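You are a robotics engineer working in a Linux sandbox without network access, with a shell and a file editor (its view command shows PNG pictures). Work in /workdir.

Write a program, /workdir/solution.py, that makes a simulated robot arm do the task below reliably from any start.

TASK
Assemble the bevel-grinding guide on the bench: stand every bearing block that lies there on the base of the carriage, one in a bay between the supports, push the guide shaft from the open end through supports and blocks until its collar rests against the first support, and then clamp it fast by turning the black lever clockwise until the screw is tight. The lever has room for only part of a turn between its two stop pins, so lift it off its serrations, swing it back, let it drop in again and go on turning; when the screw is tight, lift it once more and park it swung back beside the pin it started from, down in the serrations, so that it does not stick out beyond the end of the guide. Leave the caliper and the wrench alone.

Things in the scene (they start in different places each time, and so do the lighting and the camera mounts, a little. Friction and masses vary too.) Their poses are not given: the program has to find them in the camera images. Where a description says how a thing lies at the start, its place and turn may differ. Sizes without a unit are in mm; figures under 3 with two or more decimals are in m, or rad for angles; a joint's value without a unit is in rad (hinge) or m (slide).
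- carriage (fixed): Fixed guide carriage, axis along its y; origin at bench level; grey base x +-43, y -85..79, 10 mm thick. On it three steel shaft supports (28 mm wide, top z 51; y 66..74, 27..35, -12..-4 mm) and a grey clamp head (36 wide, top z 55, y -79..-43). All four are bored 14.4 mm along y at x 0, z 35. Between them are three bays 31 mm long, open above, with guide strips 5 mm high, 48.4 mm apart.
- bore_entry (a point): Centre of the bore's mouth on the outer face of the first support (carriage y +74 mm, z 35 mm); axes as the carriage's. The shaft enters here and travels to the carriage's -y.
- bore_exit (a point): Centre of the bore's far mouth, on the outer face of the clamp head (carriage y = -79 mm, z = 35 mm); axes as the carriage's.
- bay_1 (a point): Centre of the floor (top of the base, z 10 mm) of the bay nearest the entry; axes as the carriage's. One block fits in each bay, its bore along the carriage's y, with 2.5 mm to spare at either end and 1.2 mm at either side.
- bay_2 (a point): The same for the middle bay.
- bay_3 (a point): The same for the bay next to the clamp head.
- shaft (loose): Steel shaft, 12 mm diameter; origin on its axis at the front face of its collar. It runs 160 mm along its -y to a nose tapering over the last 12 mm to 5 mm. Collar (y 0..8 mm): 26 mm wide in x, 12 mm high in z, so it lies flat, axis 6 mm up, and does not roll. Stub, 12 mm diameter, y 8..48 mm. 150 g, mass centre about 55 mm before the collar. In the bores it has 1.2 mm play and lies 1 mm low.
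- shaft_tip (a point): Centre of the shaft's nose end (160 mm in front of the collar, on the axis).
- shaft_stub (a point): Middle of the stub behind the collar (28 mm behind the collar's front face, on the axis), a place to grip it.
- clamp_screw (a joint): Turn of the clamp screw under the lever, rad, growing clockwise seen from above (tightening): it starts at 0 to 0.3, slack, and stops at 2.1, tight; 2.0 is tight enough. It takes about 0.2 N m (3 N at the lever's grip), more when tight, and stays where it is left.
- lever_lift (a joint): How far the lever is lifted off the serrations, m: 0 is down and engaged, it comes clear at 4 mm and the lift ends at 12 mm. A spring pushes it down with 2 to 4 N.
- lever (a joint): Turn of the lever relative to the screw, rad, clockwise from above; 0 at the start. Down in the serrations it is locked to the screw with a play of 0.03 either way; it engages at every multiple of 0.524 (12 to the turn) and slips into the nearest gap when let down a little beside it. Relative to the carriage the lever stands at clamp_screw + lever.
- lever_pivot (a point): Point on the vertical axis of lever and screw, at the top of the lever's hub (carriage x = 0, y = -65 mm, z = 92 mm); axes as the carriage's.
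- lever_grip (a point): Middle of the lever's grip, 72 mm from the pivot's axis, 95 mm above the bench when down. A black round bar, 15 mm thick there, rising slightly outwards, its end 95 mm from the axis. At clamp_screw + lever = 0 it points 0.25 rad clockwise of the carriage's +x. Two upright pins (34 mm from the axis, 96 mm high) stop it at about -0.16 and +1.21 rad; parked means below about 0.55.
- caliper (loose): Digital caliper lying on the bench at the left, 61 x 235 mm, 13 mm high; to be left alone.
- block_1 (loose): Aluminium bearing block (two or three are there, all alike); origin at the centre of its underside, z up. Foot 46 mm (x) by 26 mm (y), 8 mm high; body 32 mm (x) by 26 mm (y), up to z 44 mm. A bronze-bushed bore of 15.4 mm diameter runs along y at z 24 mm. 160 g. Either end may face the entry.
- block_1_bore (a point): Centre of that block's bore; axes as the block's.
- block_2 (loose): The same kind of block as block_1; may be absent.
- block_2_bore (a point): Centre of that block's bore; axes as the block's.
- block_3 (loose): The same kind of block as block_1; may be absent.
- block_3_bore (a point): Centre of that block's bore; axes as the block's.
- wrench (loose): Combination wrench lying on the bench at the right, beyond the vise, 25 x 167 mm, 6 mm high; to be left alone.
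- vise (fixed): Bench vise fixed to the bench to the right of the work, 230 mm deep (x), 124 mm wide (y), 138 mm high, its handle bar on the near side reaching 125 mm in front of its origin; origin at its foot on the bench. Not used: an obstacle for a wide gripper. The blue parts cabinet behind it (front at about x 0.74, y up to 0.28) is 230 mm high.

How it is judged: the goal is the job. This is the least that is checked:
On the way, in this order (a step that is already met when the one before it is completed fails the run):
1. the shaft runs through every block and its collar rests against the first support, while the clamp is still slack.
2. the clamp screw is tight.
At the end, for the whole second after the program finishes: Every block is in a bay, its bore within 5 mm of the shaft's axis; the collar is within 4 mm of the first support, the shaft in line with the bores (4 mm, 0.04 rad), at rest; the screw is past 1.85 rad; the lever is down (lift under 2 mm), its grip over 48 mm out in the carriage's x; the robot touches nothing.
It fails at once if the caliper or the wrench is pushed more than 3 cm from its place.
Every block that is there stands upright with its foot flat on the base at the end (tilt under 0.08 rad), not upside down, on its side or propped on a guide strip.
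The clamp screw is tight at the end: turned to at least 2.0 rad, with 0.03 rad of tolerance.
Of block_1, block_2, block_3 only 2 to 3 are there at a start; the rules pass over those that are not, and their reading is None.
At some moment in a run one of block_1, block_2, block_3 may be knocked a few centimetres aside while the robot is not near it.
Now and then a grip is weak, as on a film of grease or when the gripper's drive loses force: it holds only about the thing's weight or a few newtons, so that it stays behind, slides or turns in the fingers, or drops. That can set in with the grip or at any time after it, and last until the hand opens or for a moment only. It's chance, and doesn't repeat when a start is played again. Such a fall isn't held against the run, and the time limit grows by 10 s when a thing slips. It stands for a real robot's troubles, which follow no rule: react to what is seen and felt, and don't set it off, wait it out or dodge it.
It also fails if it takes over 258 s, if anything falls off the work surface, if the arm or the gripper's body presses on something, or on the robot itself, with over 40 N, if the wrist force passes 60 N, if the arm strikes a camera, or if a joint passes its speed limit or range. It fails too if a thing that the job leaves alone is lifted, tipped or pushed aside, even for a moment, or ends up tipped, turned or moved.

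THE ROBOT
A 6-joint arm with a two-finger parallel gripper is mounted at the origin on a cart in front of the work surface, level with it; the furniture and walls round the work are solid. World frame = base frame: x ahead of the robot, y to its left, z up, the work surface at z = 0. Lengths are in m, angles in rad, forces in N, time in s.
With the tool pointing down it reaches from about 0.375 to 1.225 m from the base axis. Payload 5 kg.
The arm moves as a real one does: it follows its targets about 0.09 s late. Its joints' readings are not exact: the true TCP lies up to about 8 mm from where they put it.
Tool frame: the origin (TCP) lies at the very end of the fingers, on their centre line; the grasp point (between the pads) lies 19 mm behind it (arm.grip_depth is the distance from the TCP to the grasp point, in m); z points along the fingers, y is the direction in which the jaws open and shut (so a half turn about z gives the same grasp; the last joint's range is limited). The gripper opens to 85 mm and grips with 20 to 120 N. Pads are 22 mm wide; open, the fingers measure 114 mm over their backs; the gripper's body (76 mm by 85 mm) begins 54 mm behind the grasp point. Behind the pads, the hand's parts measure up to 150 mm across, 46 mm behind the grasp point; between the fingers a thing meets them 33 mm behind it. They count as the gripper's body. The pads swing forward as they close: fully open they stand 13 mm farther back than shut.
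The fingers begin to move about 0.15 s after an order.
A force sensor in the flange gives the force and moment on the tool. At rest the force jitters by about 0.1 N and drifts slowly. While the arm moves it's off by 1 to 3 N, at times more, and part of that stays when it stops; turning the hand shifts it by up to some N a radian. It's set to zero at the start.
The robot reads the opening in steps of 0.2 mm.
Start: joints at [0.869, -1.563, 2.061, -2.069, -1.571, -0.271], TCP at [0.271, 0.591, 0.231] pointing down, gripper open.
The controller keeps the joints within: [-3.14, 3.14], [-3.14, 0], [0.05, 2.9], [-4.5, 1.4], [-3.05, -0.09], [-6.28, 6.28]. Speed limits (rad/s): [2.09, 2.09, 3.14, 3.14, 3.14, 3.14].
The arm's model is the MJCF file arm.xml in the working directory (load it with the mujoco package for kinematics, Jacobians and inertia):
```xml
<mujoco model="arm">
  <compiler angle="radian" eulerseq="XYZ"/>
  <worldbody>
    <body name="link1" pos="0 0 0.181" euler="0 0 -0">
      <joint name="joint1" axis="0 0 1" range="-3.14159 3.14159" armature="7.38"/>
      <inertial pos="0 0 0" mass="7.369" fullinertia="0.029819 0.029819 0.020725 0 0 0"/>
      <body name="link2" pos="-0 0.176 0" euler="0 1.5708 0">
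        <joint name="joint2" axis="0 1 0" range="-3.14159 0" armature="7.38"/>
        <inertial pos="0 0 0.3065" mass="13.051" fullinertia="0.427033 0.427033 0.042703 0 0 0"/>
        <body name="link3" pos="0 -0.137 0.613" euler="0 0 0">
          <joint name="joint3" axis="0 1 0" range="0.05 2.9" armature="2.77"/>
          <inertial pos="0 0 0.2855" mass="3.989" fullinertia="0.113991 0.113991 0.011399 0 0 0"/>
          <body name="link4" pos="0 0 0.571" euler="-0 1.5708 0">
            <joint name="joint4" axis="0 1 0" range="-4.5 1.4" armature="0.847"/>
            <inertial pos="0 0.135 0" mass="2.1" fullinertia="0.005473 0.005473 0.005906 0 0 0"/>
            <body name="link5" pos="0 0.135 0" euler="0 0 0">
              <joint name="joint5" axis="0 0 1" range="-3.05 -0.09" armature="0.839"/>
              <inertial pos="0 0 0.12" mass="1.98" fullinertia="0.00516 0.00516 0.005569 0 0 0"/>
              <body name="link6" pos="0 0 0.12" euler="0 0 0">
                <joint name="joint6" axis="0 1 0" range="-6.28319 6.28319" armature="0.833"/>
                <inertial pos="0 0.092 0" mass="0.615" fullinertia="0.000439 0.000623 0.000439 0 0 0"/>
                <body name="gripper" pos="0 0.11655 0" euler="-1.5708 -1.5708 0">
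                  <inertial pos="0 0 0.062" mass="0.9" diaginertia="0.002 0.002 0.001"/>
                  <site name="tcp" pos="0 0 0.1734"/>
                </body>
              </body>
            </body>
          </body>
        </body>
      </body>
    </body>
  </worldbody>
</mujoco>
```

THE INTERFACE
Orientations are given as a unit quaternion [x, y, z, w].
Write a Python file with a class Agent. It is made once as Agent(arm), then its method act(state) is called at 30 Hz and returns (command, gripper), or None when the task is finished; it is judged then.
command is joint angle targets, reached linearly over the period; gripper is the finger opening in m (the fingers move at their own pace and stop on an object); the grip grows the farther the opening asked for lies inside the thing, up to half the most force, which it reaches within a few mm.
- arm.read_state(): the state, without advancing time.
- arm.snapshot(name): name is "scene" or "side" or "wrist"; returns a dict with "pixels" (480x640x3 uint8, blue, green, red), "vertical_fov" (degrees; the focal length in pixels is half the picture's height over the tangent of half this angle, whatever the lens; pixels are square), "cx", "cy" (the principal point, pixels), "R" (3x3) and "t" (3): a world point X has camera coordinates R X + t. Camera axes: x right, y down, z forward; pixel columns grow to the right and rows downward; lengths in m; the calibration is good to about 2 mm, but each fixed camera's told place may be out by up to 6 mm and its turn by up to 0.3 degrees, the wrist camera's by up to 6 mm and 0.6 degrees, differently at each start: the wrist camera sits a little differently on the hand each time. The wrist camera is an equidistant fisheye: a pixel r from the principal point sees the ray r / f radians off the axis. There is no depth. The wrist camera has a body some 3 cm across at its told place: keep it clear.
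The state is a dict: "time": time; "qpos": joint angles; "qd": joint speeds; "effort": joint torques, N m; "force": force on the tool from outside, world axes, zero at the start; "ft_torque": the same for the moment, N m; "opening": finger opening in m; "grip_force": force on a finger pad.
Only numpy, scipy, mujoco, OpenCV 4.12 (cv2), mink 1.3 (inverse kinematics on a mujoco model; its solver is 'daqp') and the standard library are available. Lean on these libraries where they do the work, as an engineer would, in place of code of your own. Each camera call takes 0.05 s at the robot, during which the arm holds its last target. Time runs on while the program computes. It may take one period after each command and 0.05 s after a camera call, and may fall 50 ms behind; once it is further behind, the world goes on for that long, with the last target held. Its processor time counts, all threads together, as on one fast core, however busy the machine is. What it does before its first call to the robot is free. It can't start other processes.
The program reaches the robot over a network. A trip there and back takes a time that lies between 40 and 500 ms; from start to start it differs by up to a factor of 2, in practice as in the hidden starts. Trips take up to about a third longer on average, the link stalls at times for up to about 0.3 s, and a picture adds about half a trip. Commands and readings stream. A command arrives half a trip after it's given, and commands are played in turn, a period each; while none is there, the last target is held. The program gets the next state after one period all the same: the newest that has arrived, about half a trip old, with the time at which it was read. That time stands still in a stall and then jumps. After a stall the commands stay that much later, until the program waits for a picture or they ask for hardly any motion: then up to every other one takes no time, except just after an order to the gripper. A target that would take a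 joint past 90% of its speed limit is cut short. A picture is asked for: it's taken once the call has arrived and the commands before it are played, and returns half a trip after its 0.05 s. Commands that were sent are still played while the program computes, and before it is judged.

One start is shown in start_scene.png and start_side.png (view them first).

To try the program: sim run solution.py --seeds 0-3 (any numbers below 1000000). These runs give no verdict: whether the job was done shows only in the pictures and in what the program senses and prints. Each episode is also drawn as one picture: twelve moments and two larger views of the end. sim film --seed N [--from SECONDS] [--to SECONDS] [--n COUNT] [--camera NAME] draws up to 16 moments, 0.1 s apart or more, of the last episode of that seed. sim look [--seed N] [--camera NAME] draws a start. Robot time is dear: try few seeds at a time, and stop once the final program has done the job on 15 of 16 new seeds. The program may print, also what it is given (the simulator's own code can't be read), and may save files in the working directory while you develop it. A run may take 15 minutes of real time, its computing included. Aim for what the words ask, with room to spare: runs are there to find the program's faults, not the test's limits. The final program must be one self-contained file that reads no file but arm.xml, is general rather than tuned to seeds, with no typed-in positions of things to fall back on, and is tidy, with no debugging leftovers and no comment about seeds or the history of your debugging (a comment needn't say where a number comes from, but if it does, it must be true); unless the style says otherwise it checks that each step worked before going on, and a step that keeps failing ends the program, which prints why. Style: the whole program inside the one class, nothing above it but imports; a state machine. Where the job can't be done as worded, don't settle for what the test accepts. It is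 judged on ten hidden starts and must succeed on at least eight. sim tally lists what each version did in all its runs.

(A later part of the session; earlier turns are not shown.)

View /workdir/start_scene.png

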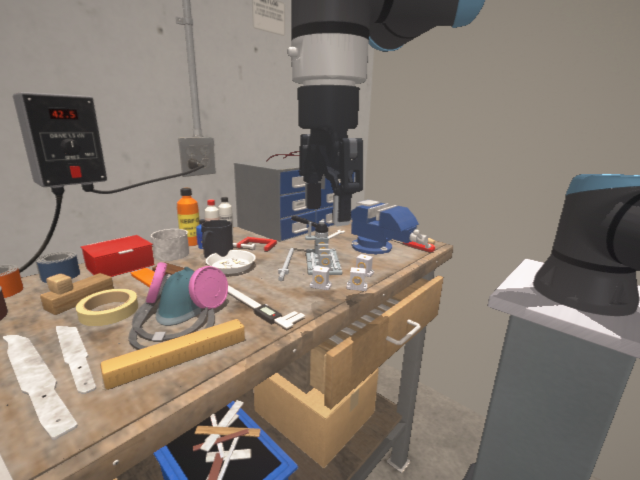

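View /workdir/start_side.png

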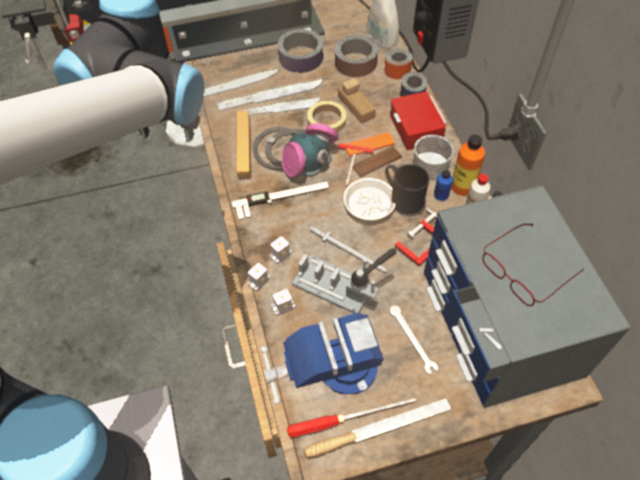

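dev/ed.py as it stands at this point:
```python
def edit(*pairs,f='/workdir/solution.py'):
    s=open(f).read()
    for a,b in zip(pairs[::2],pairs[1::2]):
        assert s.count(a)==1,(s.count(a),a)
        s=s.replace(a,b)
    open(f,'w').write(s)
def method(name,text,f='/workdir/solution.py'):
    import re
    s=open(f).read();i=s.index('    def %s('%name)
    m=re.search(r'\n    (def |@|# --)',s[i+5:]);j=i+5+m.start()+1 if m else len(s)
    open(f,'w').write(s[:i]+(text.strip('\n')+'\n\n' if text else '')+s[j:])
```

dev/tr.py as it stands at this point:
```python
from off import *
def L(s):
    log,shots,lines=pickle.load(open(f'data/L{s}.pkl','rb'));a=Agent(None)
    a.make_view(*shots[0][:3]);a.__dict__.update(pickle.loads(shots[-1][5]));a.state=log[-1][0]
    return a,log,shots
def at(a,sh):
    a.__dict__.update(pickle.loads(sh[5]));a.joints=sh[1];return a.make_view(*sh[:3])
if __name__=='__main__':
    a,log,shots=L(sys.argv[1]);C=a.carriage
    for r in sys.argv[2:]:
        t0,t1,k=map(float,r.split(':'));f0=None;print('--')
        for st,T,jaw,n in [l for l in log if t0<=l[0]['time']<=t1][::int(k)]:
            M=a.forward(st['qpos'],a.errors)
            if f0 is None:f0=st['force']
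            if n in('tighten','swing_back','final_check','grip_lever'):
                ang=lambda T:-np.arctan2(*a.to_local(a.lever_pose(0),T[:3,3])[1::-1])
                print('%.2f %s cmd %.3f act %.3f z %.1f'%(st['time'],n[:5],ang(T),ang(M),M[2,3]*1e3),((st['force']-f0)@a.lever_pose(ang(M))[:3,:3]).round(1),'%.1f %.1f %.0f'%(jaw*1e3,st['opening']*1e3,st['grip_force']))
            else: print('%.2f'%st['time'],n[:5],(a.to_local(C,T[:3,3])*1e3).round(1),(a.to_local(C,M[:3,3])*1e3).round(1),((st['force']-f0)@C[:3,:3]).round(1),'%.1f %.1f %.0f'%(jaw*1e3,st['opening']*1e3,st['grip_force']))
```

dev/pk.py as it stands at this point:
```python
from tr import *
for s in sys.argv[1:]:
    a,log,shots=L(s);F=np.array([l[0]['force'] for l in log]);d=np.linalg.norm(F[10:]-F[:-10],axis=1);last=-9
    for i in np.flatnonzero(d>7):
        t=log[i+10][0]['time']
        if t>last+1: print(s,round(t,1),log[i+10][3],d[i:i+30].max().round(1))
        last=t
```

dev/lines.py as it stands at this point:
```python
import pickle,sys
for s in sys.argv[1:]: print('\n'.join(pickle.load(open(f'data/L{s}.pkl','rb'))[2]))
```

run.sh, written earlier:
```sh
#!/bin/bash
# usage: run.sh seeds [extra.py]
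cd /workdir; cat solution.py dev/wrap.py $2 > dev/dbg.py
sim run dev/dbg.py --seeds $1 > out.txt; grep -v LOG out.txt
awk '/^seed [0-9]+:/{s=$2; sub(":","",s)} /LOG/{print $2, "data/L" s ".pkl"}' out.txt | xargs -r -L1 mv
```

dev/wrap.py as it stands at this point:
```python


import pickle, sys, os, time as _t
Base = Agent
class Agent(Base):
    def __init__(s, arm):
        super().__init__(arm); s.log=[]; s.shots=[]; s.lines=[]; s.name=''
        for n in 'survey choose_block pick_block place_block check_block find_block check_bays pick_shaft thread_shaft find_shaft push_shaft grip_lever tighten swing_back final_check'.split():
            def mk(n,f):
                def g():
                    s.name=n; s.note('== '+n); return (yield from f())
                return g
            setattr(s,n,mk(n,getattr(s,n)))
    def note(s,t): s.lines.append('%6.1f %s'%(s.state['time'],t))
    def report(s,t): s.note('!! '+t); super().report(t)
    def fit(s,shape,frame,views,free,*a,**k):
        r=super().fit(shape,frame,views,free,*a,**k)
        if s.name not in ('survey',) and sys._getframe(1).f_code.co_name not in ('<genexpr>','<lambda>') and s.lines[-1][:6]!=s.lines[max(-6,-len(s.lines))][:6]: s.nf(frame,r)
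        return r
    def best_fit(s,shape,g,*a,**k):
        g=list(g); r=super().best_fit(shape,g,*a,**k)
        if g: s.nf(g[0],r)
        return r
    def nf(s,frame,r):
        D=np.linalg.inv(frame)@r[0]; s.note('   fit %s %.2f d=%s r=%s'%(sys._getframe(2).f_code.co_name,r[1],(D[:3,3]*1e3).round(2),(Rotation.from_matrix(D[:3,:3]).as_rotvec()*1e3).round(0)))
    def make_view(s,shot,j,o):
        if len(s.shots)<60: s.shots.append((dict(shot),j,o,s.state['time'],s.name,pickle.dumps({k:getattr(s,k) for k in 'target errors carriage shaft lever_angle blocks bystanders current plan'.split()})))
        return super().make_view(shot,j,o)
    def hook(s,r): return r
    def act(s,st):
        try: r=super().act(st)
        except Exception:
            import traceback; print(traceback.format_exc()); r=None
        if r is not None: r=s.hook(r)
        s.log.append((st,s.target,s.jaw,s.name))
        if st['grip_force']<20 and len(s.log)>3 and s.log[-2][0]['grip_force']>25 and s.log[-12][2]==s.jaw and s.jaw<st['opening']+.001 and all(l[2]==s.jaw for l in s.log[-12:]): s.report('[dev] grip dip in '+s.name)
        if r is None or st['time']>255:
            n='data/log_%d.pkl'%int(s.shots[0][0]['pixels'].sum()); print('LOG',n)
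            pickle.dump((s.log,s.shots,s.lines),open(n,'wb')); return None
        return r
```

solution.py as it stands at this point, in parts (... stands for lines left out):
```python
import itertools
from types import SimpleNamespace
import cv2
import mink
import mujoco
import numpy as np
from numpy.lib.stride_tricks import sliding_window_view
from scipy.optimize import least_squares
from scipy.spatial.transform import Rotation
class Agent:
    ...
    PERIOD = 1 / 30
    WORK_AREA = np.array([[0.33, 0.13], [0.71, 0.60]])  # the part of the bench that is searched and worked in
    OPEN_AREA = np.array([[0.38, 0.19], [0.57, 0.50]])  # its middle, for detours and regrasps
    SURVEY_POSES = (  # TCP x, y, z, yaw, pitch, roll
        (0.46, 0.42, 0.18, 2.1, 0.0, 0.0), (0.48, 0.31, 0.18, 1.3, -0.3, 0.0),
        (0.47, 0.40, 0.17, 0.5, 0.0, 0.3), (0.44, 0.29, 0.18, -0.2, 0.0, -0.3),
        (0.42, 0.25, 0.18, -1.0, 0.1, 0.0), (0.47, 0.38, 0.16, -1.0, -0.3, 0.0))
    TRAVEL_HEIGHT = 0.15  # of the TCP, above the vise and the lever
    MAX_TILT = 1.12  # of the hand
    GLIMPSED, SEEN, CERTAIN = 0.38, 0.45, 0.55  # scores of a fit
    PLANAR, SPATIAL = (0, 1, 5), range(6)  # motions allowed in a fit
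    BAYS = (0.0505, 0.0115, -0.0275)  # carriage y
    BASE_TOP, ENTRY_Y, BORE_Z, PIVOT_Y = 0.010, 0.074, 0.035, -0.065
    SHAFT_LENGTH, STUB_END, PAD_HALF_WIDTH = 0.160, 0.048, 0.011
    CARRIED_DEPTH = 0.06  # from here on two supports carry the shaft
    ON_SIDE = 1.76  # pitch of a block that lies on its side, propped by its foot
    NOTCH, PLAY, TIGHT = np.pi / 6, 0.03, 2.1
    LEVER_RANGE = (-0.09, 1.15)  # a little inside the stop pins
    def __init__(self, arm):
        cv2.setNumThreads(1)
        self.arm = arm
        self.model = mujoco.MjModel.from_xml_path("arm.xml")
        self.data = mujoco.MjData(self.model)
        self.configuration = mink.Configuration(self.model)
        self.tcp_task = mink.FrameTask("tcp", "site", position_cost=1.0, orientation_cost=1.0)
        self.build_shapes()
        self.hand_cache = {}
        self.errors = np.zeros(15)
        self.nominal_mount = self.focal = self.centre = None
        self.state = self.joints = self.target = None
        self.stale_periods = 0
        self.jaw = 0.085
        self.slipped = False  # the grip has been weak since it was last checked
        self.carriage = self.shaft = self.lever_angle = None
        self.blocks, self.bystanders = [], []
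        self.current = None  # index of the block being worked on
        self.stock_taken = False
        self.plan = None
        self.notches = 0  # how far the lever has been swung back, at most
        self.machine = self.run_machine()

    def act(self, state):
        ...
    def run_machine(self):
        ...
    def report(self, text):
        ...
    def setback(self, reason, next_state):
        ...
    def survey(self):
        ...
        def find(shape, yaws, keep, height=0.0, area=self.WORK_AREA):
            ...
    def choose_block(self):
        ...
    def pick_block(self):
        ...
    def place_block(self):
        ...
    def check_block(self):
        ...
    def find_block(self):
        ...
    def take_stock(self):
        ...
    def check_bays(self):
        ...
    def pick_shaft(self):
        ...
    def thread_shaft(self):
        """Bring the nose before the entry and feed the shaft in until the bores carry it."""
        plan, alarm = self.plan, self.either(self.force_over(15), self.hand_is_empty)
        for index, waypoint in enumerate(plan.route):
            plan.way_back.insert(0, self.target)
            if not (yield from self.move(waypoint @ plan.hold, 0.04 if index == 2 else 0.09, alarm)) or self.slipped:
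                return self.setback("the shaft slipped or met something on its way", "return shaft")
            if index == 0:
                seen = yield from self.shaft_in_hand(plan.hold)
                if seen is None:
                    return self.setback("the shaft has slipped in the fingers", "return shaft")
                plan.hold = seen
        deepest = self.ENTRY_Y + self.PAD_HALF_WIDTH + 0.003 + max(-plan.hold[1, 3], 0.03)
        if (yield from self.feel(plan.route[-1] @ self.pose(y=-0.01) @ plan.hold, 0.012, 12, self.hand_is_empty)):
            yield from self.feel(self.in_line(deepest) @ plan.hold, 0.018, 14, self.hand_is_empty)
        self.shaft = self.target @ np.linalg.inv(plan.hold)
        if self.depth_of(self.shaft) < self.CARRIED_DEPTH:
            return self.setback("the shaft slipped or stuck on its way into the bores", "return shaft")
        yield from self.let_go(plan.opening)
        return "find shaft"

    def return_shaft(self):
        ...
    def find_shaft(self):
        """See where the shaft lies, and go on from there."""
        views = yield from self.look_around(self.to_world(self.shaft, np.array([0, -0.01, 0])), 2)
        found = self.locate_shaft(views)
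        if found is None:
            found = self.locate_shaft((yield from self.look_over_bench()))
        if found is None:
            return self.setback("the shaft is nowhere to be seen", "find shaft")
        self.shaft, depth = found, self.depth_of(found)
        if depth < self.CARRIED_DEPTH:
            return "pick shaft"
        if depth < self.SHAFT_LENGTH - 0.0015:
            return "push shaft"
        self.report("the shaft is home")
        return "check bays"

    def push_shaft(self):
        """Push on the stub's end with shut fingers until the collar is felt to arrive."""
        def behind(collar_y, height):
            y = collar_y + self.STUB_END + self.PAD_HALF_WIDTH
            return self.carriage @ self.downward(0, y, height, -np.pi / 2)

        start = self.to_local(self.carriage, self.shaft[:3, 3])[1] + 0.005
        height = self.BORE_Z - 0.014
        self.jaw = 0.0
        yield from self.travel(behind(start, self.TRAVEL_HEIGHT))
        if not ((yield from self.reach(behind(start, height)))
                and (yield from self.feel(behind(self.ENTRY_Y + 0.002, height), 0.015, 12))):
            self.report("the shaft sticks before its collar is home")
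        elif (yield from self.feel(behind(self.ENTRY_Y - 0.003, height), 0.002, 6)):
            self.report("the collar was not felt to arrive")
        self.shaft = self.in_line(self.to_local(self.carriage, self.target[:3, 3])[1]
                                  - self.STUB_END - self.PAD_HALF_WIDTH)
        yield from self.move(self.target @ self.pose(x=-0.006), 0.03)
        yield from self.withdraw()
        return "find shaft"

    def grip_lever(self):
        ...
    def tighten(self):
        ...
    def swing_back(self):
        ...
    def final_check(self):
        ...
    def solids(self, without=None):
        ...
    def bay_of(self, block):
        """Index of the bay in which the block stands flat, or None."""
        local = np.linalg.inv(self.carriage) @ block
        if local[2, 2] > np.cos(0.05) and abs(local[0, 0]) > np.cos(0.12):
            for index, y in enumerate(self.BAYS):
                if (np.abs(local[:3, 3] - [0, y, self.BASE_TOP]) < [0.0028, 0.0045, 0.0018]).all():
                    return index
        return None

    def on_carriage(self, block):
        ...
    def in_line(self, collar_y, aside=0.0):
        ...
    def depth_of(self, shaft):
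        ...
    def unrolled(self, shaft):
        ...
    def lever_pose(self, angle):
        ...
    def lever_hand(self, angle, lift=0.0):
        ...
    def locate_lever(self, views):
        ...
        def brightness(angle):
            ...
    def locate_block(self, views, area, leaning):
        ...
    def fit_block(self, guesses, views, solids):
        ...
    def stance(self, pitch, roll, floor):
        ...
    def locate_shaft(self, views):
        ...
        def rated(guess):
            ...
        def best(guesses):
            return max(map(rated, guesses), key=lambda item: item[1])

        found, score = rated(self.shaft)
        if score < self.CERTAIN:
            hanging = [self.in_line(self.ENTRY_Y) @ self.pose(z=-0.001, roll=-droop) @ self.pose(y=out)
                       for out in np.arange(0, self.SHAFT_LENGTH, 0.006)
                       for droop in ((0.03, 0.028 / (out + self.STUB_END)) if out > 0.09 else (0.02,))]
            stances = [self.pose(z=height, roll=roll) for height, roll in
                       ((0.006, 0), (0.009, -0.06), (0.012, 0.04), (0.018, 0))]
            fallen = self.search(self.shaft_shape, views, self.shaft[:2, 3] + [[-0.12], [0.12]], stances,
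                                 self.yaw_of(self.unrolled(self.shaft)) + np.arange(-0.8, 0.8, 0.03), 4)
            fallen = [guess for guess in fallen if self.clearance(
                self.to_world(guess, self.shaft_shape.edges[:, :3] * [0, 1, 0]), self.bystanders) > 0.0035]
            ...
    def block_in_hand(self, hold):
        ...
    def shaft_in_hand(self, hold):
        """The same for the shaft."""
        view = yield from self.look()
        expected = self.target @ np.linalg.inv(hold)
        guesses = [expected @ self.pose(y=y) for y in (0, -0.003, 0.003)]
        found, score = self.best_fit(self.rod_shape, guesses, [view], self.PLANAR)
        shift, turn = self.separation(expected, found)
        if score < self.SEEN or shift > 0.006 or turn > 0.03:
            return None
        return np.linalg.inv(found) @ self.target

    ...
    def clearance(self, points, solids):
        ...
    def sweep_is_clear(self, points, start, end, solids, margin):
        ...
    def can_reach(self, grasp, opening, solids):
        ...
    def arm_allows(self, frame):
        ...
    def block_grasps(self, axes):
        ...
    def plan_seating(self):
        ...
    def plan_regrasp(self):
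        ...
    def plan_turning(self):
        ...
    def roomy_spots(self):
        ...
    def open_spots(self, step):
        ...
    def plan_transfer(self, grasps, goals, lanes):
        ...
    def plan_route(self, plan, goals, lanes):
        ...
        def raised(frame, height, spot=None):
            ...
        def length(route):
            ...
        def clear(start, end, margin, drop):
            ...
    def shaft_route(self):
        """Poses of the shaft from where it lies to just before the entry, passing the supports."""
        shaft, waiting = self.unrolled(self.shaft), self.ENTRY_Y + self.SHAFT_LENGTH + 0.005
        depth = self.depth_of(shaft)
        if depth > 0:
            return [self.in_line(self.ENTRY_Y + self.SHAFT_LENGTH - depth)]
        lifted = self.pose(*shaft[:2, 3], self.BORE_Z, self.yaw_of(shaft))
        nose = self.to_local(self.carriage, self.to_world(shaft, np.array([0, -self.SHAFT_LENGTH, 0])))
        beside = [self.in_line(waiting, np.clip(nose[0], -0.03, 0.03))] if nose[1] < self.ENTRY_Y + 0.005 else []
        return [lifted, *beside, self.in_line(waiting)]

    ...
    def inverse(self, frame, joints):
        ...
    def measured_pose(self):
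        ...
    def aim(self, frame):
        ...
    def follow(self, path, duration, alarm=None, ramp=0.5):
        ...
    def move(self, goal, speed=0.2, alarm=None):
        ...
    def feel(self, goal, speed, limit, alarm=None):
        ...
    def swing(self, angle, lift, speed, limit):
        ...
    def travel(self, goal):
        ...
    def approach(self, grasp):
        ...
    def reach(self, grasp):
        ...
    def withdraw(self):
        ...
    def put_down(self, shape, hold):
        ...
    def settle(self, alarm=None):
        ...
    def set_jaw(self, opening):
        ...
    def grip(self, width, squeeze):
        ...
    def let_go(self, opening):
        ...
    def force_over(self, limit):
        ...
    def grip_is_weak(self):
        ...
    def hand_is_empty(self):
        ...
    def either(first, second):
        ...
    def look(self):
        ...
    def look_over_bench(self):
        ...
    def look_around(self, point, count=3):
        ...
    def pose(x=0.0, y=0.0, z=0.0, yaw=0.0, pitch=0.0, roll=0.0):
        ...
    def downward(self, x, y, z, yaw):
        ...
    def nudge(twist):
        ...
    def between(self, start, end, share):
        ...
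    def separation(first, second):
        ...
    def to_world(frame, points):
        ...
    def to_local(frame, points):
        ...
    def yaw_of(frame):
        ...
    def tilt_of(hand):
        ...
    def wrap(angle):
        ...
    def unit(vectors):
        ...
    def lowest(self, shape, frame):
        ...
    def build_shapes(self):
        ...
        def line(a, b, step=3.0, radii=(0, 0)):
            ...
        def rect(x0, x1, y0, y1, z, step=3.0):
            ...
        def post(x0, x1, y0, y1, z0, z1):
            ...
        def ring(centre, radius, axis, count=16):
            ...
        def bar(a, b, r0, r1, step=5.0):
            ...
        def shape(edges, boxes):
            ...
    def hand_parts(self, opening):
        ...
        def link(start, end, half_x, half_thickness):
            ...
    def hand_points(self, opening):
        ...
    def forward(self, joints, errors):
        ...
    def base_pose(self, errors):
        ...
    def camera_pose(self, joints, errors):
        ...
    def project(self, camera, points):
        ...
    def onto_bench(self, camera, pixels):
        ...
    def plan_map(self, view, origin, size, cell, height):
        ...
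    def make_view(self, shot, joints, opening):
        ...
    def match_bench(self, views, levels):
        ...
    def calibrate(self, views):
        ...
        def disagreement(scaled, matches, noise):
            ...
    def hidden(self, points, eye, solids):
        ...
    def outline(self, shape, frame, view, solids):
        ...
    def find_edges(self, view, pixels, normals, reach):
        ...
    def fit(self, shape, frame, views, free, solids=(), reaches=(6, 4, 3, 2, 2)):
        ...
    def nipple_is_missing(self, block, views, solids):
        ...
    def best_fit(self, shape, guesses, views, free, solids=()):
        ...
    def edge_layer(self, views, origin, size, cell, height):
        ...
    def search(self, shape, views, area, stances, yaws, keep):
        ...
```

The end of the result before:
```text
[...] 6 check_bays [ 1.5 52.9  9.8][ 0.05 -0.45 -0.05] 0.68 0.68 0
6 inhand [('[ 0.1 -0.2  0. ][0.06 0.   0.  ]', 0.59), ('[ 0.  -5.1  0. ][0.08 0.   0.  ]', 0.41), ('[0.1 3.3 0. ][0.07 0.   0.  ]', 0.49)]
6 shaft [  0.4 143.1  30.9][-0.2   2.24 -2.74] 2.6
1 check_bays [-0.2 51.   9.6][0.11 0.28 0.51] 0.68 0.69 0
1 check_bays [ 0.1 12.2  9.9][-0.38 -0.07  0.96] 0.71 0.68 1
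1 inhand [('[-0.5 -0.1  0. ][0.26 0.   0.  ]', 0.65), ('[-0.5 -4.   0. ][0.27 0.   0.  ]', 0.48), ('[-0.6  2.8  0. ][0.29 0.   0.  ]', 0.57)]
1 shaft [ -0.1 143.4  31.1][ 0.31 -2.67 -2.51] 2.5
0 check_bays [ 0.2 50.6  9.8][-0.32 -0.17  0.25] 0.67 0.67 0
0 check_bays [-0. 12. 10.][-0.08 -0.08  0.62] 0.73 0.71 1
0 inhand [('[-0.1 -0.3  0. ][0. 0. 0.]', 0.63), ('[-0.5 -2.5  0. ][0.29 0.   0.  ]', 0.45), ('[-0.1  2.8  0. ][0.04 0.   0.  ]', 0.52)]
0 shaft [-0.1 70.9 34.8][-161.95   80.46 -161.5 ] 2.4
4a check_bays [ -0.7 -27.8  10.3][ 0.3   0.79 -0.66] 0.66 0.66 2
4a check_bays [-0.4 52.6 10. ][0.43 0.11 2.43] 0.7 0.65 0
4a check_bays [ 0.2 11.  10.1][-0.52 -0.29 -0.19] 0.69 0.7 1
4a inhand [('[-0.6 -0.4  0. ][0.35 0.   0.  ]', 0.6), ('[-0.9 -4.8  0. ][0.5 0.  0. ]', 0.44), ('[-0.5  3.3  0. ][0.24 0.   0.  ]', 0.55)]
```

```bash
cd /workdir/dev; python3 - <<'E'
from ed import *
edit('''        guesses = [expected @ self.pose(y=y) for y in (0, -0.003, 0.003)]
        found, score = self.best_fit(self.rod_shape, guesses,''','''        found, score = self.fit(self.rod_shape, expected,''',
"if score < self.SEEN or shift > 0.006 or","if score < self.GLIMPSED or shift > 0.004 or",
"self.SHAFT_LENGTH + 0.005","self.SHAFT_LENGTH + 0.007","self.pose(y=-0.01) @ plan.hold","self.pose(y=-0.013) @ plan.hold",
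"* [0, 1, 0]), self.bystanders) > 0.0035]","* [0, 1, 0]), solids) > 0.003]",
"if local[2, 2] > np.cos(0.05) and abs(local[0, 0]) > np.cos(0.12):","if min(local[2, 2], abs(local[0, 0])) > np.cos(0.12) and abs(local[2, 0]) < 0.05:",
"((0.006, 0), (0.009, -0.06), (0.012, 0.04), (0.018, 0))]","((0.006, 0), (0.009, -0.06), (0.011, -0.1), (0.012, 0.04), (0.017, 0), (0.021, 0))]",
"if depth < self.SHAFT_LENGTH - 0.0015:","if depth < self.SHAFT_LENGTH - 0.002 or not self.collar_felt:",
"        self.stock_taken = False\n","        self.stock_taken = self.collar_felt = False\n",
'''        if not ((yield from self.reach(behind(start, height)))
                and (yield from self.feel(behind(self.ENTRY_Y + 0.002, height), 0.015, 12))):
            self.report("the shaft sticks before its collar is home")
        elif (yield from self.feel(behind(self.ENTRY_Y - 0.003, height), 0.002, 6)):
            self.report("the collar was not felt to arrive")
''','''        self.collar_felt = ((yield from self.reach(behind(start, height)))
                            and (yield from self.feel(behind(self.ENTRY_Y + 0.002, height), 0.015, 14))
                            and not (yield from self.feel(behind(self.ENTRY_Y - 0.003, height), 0.002, 6)))
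        if not self.collar_felt:
            self.report("the shaft did not stop where its collar should meet the support")
''')
edit("find_block check_bays","find_block take_stock return_shaft check_bays",f='wrap.py')
E
cd ..; python3 - <<'E'
s=open('dev/inj.py').read()
s=s[:s.index('SCEN={')]+'''    def plan_seating(s):
        lay=[t for t in (s.todo or s.scen()) if t[0]=='lay']
        if lay and s.todo[0]==lay[0] and s.blocks[s.current][2,2]>.9 and all(b[2,2]>.9 for b in s.blocks):
            t=s.todo[0]
            goals=[s.pose(*p,yaw=y)@s.stance(*t[1],0) for p in s.roomy_spots() for y in np.arange(8)*np.pi/4]
            p=s.plan_transfer(s.block_grasps((0,1)),goals,())
            if p:
                s.todo.pop(0); s.report('[inject] laying it down'); s.lost=True; return p
        return super().plan_seating()
    def check_block(s):
        if getattr(s,'lost',0):
            s.lost=False; yield; return 'find block'
        return (yield from super().check_block())
    def scen(s):
        if s.todo is None: s.todo=list(min(SCEN.items(),key=lambda kv:np.hypot(*(s.carriage[:2,3]*1e3-kv[0])))[1])
        return s.todo
SCEN={(506,303):[('lay',(1.76,0)),('thread_shaft','d()>48',8,6)],
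 (520,323):[('place_block','abs(p[0])<66 and p[1]<60',5,3),('thread_shaft','d()>22',8,6),('tighten','ang>.6',8,4)],
 (537,298):[('lay',(0,np.pi/2)),('thread_shaft','p[1]>170 and p[0]<20',8,6)]}
'''
open('dev/inj.py','w').write(s)
E
bash dev/run.sh 3,4,5 dev/inj.py
```

```text
seed 3: ran (148.97 s, 5.51 s of it while the program computed)
  peaks (forces smoothed over 0.04 s; joint_speed as a share of its limit): {'wrist_N': 22.18, 'joint_speed': 0.78}
  printed:
       9.3 s  found the carriage, the shaft and 3 blocks
      19.1 s  [inject] ('place_block', 'abs(p[0])<66 and p[1]<60', 5, 3)
      19.4 s  [dev] grip dip in place_block
      20.0 s  the block has slipped in the fingers
      25.2 s  found the block again, tilted 0.00 rad
      38.1 s  a block stands in bay 2
      49.5 s  a block stands in bay 3
      64.1 s  [inject] ('thread_shaft', 'd()>22', 8, 6)
      64.4 s  [dev] grip dip in thread_shaft
      64.7 s  the shaft slipped or stuck on its way into the bores
      98.6 s  the shaft is home
     110.5 s  [inject] ('tighten', 'ang>.6', 8, 4)
     110.8 s  [dev] grip dip in tighten
     112.4 s  the lever slipped, or jammed where the screw cannot be tight
     118.5 s  the lever is at the far pin
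     130.3 s  the screw is tight with the lever at 1.12 rad
     139.3 s  the screw is tight with the lever at 0.06 rad
     147.5 s  done: the lever is parked at 0.00 rad, lift -0.5 mm
seed 4: ran (168.2 s, 8.05 s of it while the program computed)
  peaks (forces smoothed over 0.04 s; joint_speed as a share of its limit): {'wrist_N': 14.33, 'joint_speed': 0.78}
  printed:
       9.0 s  found the carriage, the shaft and 3 blocks
      11.5 s  [inject] laying it down
      33.0 s  found the block again, tilted 1.53 rad
      51.4 s  a block stands in bay 3
      64.8 s  a block stands in bay 1
      76.9 s  a block stands in bay 2
      90.1 s  [inject] ('thread_shaft', 'p[1]>170 and p[0]<20', 8, 6)
      90.4 s  [dev] grip dip in thread_shaft
      90.6 s  the shaft slipped or met something on its way
     125.1 s  the shaft is home
     138.5 s  the lever is at the far pin
     150.2 s  the screw is tight with the lever at 1.11 rad
     158.6 s  the screw is tight with the lever at 0.06 rad
     166.7 s  done: the lever is parked at 0.01 rad, lift -0.5 mm
seed 5: ran (129.96 s, 6.96 s of it while the program computed)
  peaks (forces smoothed over 0.04 s; joint_speed as a share of its limit): {'wrist_N': 13.23, 'joint_speed': 0.78}
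  printed:
       9.5 s  found the carriage, the shaft and 2 blocks
      25.4 s  a block stands in bay 1
      37.5 s  [dev] grip dip in place_block
      38.9 s  a block stands in bay 2
      49.2 s  there are 2 blocks in all
      86.7 s  the shaft is home
      99.8 s  the lever is at the far pin
     111.3 s  the screw is tight with the lever at 1.11 rad
     119.9 s  the screw is tight with the lever at 0.06 rad
     128.5 s  done: the lever is parked at 0.00 rad, lift -0.4 mm
seed 3 drawn, picture: /workdir/pics/film_25_3.png
seed 4 drawn, picture: /workdir/pics/film_25_4.png
seed 5 drawn, picture: /workdir/pics/film_25_5.png
3 run
```

View /workdir/pics/film_25_3.png

```bash
cd /workdir; python3 dev/tr.py 5 37.3:38:2; python3 dev/pk.py 3 4; python3 dev/lines.py 3 | grep -v '==' | grep -v rated | cut -c1-110; python3 - <<'E'
s=open('dev/inj.py').read()
s=s[:s.index('SCEN={')]+'''SCEN={(559,277):[('lay',(1.76,0)),('thread_shaft','d()>48',8,6)],
 (497,341):[('place_block','abs(p[0])<70 and p[1]<60',30,25),('thread_shaft','p[1]>140',8,6),('swing_back','p[2]>84',8,4),('swing_back','ang<.25 and s.notches>2',6,4)],
 (506,303):[('place_block','abs(p[0])<73.5 and abs(p[1]-50.5)<.1',30,25),('thread_shaft','d()>48',8,6),('swing_back','ang<.4 and s.notches>2',2,1)]}
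'''
open('dev/inj.py','w').write(s)
E
bash dev/run.sh 0,2,5 dev/inj.py
```

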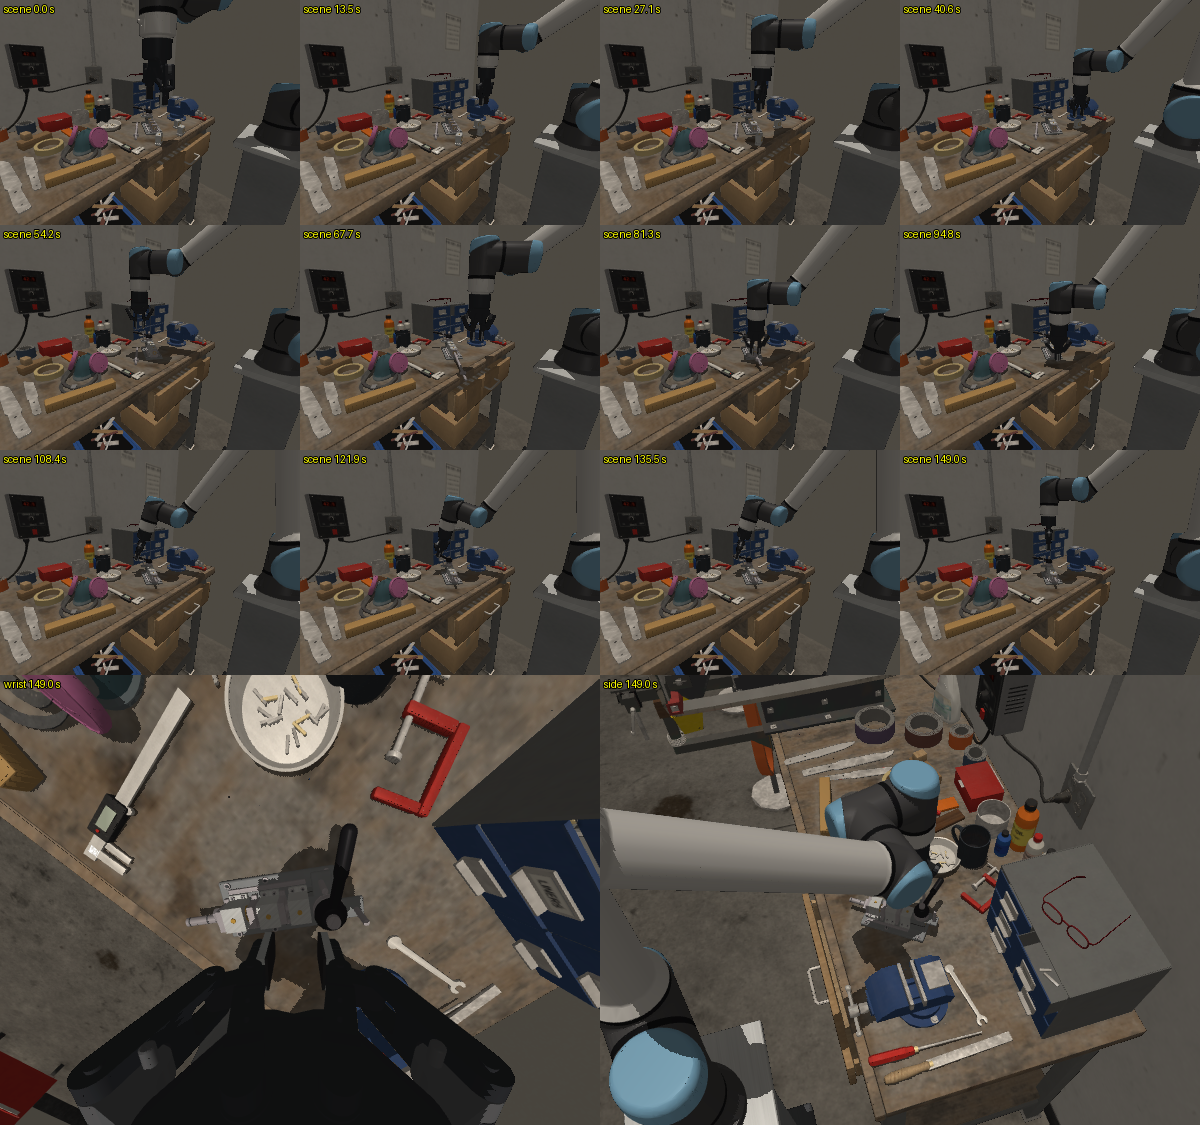

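```text
--
37.45 place [ 0.  11.5 31.4] [ 0.  11.5 31.4] [0. 0. 0.] 46.0 45.9 0
37.52 place [ 0.  11.5 32.2] [ 0.  11.5 31.4] [-0.1  0.2  0.3] 46.0 45.9 0
37.59 place [ 0.  11.5 35.1] [ 0.  11.5 31.4] [-0.1  0.5  0.1] 46.0 45.9 0
37.66 place [ 0.  11.5 41.1] [ 0.  11.5 31.4] [0.1 0.  0.2] 46.0 45.9 0
37.73 place [ 0.  11.5 50.6] [ 0.  11.5 31.4] [0.  0.1 0.1] 46.0 45.9 0
37.78 place [ 0.  11.5 63.4] [-0.  11.5 31.6] [-0.2  0.5  0.1] 46.0 45.9 0
37.86 place [ 0.  11.5 78.5] [-0.1 11.6 33.1] [ 0.5 -0.2 -0.7] 46.0 45.9 0
37.92 place [ 0.  11.5 94.8] [-0.2 11.6 36.3] [ 0.6  0.3 -0.9] 46.0 45.9 0
37.98 place [  0.   11.5 110.7] [-0.2 11.6 42.7] [ 2.4 -0.7  0.1] 46.0 45.9 0
3 17.3 place_block 9.1
3 19.6 place_block 27.2
3 20.6 place_block 27.2
3 30.5 place_block 8.1
3 36.3 place_block 11.8
3 43.4 place_block 7.0
3 47.7 place_block 11.3
3 58.4 thread_shaft 7.8
3 75.3 thread_shaft 8.0
3 95.0 push_shaft 10.1
3 130.7 tighten 9.3
4 14.4 pick_block 7.4
4 20.4 place_block 8.4
4 40.4 pick_block 32.0
4 49.2 place_block 9.3
4 58.0 place_block 7.5
4 63.1 place_block 9.7
4 70.1 place_block 7.8
4 75.2 place_block 9.5
4 99.9 pick_shaft 7.8
4 122.0 push_shaft 8.0
4 150.4 tighten 9.4
   9.3    fit locate_lever 0.87 d=[ 0. -0.  0.] r=[0. 0. 5.]
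   9.3 !! found the carriage, the shaft and 3 blocks
  13.7    fit pick_block 0.65 d=[-0.06 -0.03  0.  ] r=[ 0.  0. -1.]
  18.9    fit block_in_hand 0.57 d=[-0.    0.05 -0.63] r=[-4. -0.  0.]
  19.1 !! [inject] ('place_block', 'abs(p[0])<66 and p[1]<60', 5, 3)
  19.4 !! [dev] grip dip in place_block
  20.0    fit block_in_hand 0.36 d=[  0.    -0.04 -11.87] r=[-4. -0.  0.]
  20.0 !! the block has slipped in the fingers
  25.2    fit fit_block 0.66 d=[-0.77  0.58  0.25] r=[  1.  -1. -14.]
  25.2    fit fit_block 0.65 d=[0.02 0.01 0.  ] r=[0. 0. 0.]
  25.2 !! found the block again, tilted 0.00 rad
  26.9    fit pick_block 0.64 d=[0.17 0.02 0.  ] r=[ 0.  0. -0.]
  33.4    fit block_in_hand 0.58 d=[ 0.    0.19 -0.95] r=[-2.  0.  0.]
  38.1    fit check_block 0.53 d=[-0.07  0.02  0.  ] r=[ 0.  0. -4.]
  38.1 !! a block stands in bay 2
  39.6    fit pick_block 0.66 d=[-0.  -0.2  0. ] r=[0. 0. 3.]
  44.8    fit block_in_hand 0.58 d=[ 0.    0.13 -0.78] r=[-1. -0.  0.]
  49.5    fit check_block 0.58 d=[-0.07 -0.14  0.  ] r=[ 0.  0. 16.]
  49.5 !! a block stands in bay 3
  53.0    fit fit_block 0.68 d=[-0.27  2.22 -0.03] r=[ 4.  6. -5.]
  53.0    fit fit_block 0.67 d=[-0.01  0.02  0.  ] r=[0. 0. 1.]
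  53.0    fit fit_block 0.70 d=[-0.07  0.35 -0.02] r=[-40.   2.   8.]
  53.0    fit fit_block 0.64 d=[-0.04  0.19  0.  ] r=[0. 0. 0.]
  53.0    fit fit_block 0.60 d=[1.37 4.2  0.07] r=[-6. -5. -2.]
  53.0    fit fit_block 0.59 d=[0.01 0.12 0.  ] r=[ 0.  0. -2.]
  59.0    fit shaft_in_hand 0.69 d=[-0.45 -0.36  0.  ] r=[-0.  0.  5.]
  64.1 !! [inject] ('thread_shaft', 'd()>22', 8, 6)
  64.4 !! [dev] grip dip in thread_shaft
  64.7 !! the shaft slipped or stuck on its way into the bores
  75.9    fit shaft_in_hand 0.44 d=[-0.51 -0.02  0.  ] r=[-0.  0.  5.]
  98.6 !! the shaft is home
 103.2    fit fit_block 0.62 d=[-0.34 -0.5  -0.36] r=[-2.  5. -1.]
 103.2    fit fit_block 0.61 d=[-0.01 -0.01  0.  ] r=[0. 0. 1.]
 103.2    fit fit_block 0.63 d=[-0.72 -2.46  0.29] r=[-49.   7.   6.]
 103.2    fit fit_block 0.60 d=[0.02 0.34 0.  ] r=[ 0.  0. -2.]
 103.2    fit fit_block 0.59 d=[ 0.91  4.51 -0.31] r=[2. 2. 1.]
 103.2    fit fit_block 0.59 d=[ 0.02 -0.05  0.  ] r=[0. 0. 0.]
 105.8    fit locate_lever 0.77 d=[ 0. -0.  0.] r=[0. 0. 4.]
 110.5 !! [inject] ('tighten', 'ang>.6', 8, 4)
 110.8 !! [dev] grip dip in tighten
 112.4 !! the lever slipped, or jammed where the screw cannot be tight
 113.1    fit locate_lever 0.73 d=[-0. -0.  0.] r=[ 0.  0. -9.]
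 118.5 !! the lever is at the far pin
 130.3 !! the screw is tight with the lever at 1.12 rad
 139.3 !! the screw is tight with the lever at 0.06 rad
 147.5    fit locate_lever 0.82 d=[0. 0. 0.] r=[ 0.  0. 16.]
 147.5    fit final_check 0.84 d=[-0.    0.   -0.52] r=[ 0.  0. -0.]
 147.5 !! done: the lever is parked at 0.00 rad, lift -0.5 mm
seed 0: stopped at 18.78 s: the force at the wrist passed 60 N (18.78 s, 2.57 s of it while the program computed)
  peaks (forces smoothed over 0.04 s; joint_speed as a share of its limit): {'wrist_N': 75.48, 'joint_speed': 0.69}
  printed:
       9.2 s  found the carriage, the shaft and 2 blocks
      18.4 s  [inject] ('place_block', 'abs(p[0])<70 and p[1]<60', 30, 25)
      18.6 s  [dev] grip dip in place_block
      18.8 s  the block dropped or met something on its way
seed 2: ran (146.98 s, 10.86 s of it while the program computed)
  peaks (forces smoothed over 0.04 s; joint_speed as a share of its limit): {'wrist_N': 15.06, 'joint_speed': 0.78}
  printed:
       8.9 s  found the carriage, the shaft and 3 blocks
      25.4 s  a block stands in bay 1
      40.3 s  a block stands in bay 2
      47.4 s  [dev] grip dip in place_block
      48.1 s  the block has slipped in the fingers
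      52.5 s  found the block again, tilted 0.00 rad
      60.5 s  [dev] grip dip in place_block
      68.6 s  a block stands in bay 3
     104.1 s  the shaft is home
     117.5 s  the lever is at the far pin
     129.1 s  the screw is tight with the lever at 1.12 rad
     137.7 s  the screw is tight with the lever at 0.06 rad
     145.5 s  done: the lever is parked at 0.00 rad, lift -0.8 mm
seed 5: ran (175.53 s, 6.99 s of it while the program computed)
  peaks (forces smoothed over 0.04 s; joint_speed as a share of its limit): {'wrist_N': 30.07, 'joint_speed': 0.78}
  printed:
       9.5 s  found the carriage, the shaft and 2 blocks
      20.8 s  [inject] ('place_block', 'abs(p[0])<73.5 and abs(p[1]-50.5)<.1', 30, 25)
      21.0 s  [dev] grip dip in place_block
      21.8 s  the block has slipped in the fingers
      26.9 s  found the block again, tilted 0.00 rad
      40.2 s  a block stands in bay 2
      50.6 s  a block stands in bay 1
      59.5 s  there are 2 blocks in all
      76.4 s  [inject] ('thread_shaft', 'd()>48', 8, 6)
      76.7 s  [dev] grip dip in thread_shaft
      77.2 s  the shaft slipped or stuck on its way into the bores
     122.5 s  the shaft is home
     135.7 s  the lever is at the far pin
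     147.2 s  the screw is tight with the lever at 1.11 rad
     151.0 s  [inject] ('swing_back', 'ang<.4 and s.notches>2', 2, 1)
     151.2 s  [dev] grip dip in swing_back
     152.8 s  the lever jammed or slipped while it was swung back
     158.3 s  the screw is tight with the lever at 0.58 rad
     165.8 s  the screw is tight with the lever at 0.06 rad
     174.1 s  done: the lever is parked at 0.00 rad, lift -0.5 mm
seed 0 drawn, picture: /workdir/pics/film_28_0.png
seed 2 drawn, picture: /workdir/pics/film_28_2.png
seed 5 drawn, picture: /workdir/pics/film_28_5.png
3 run
```

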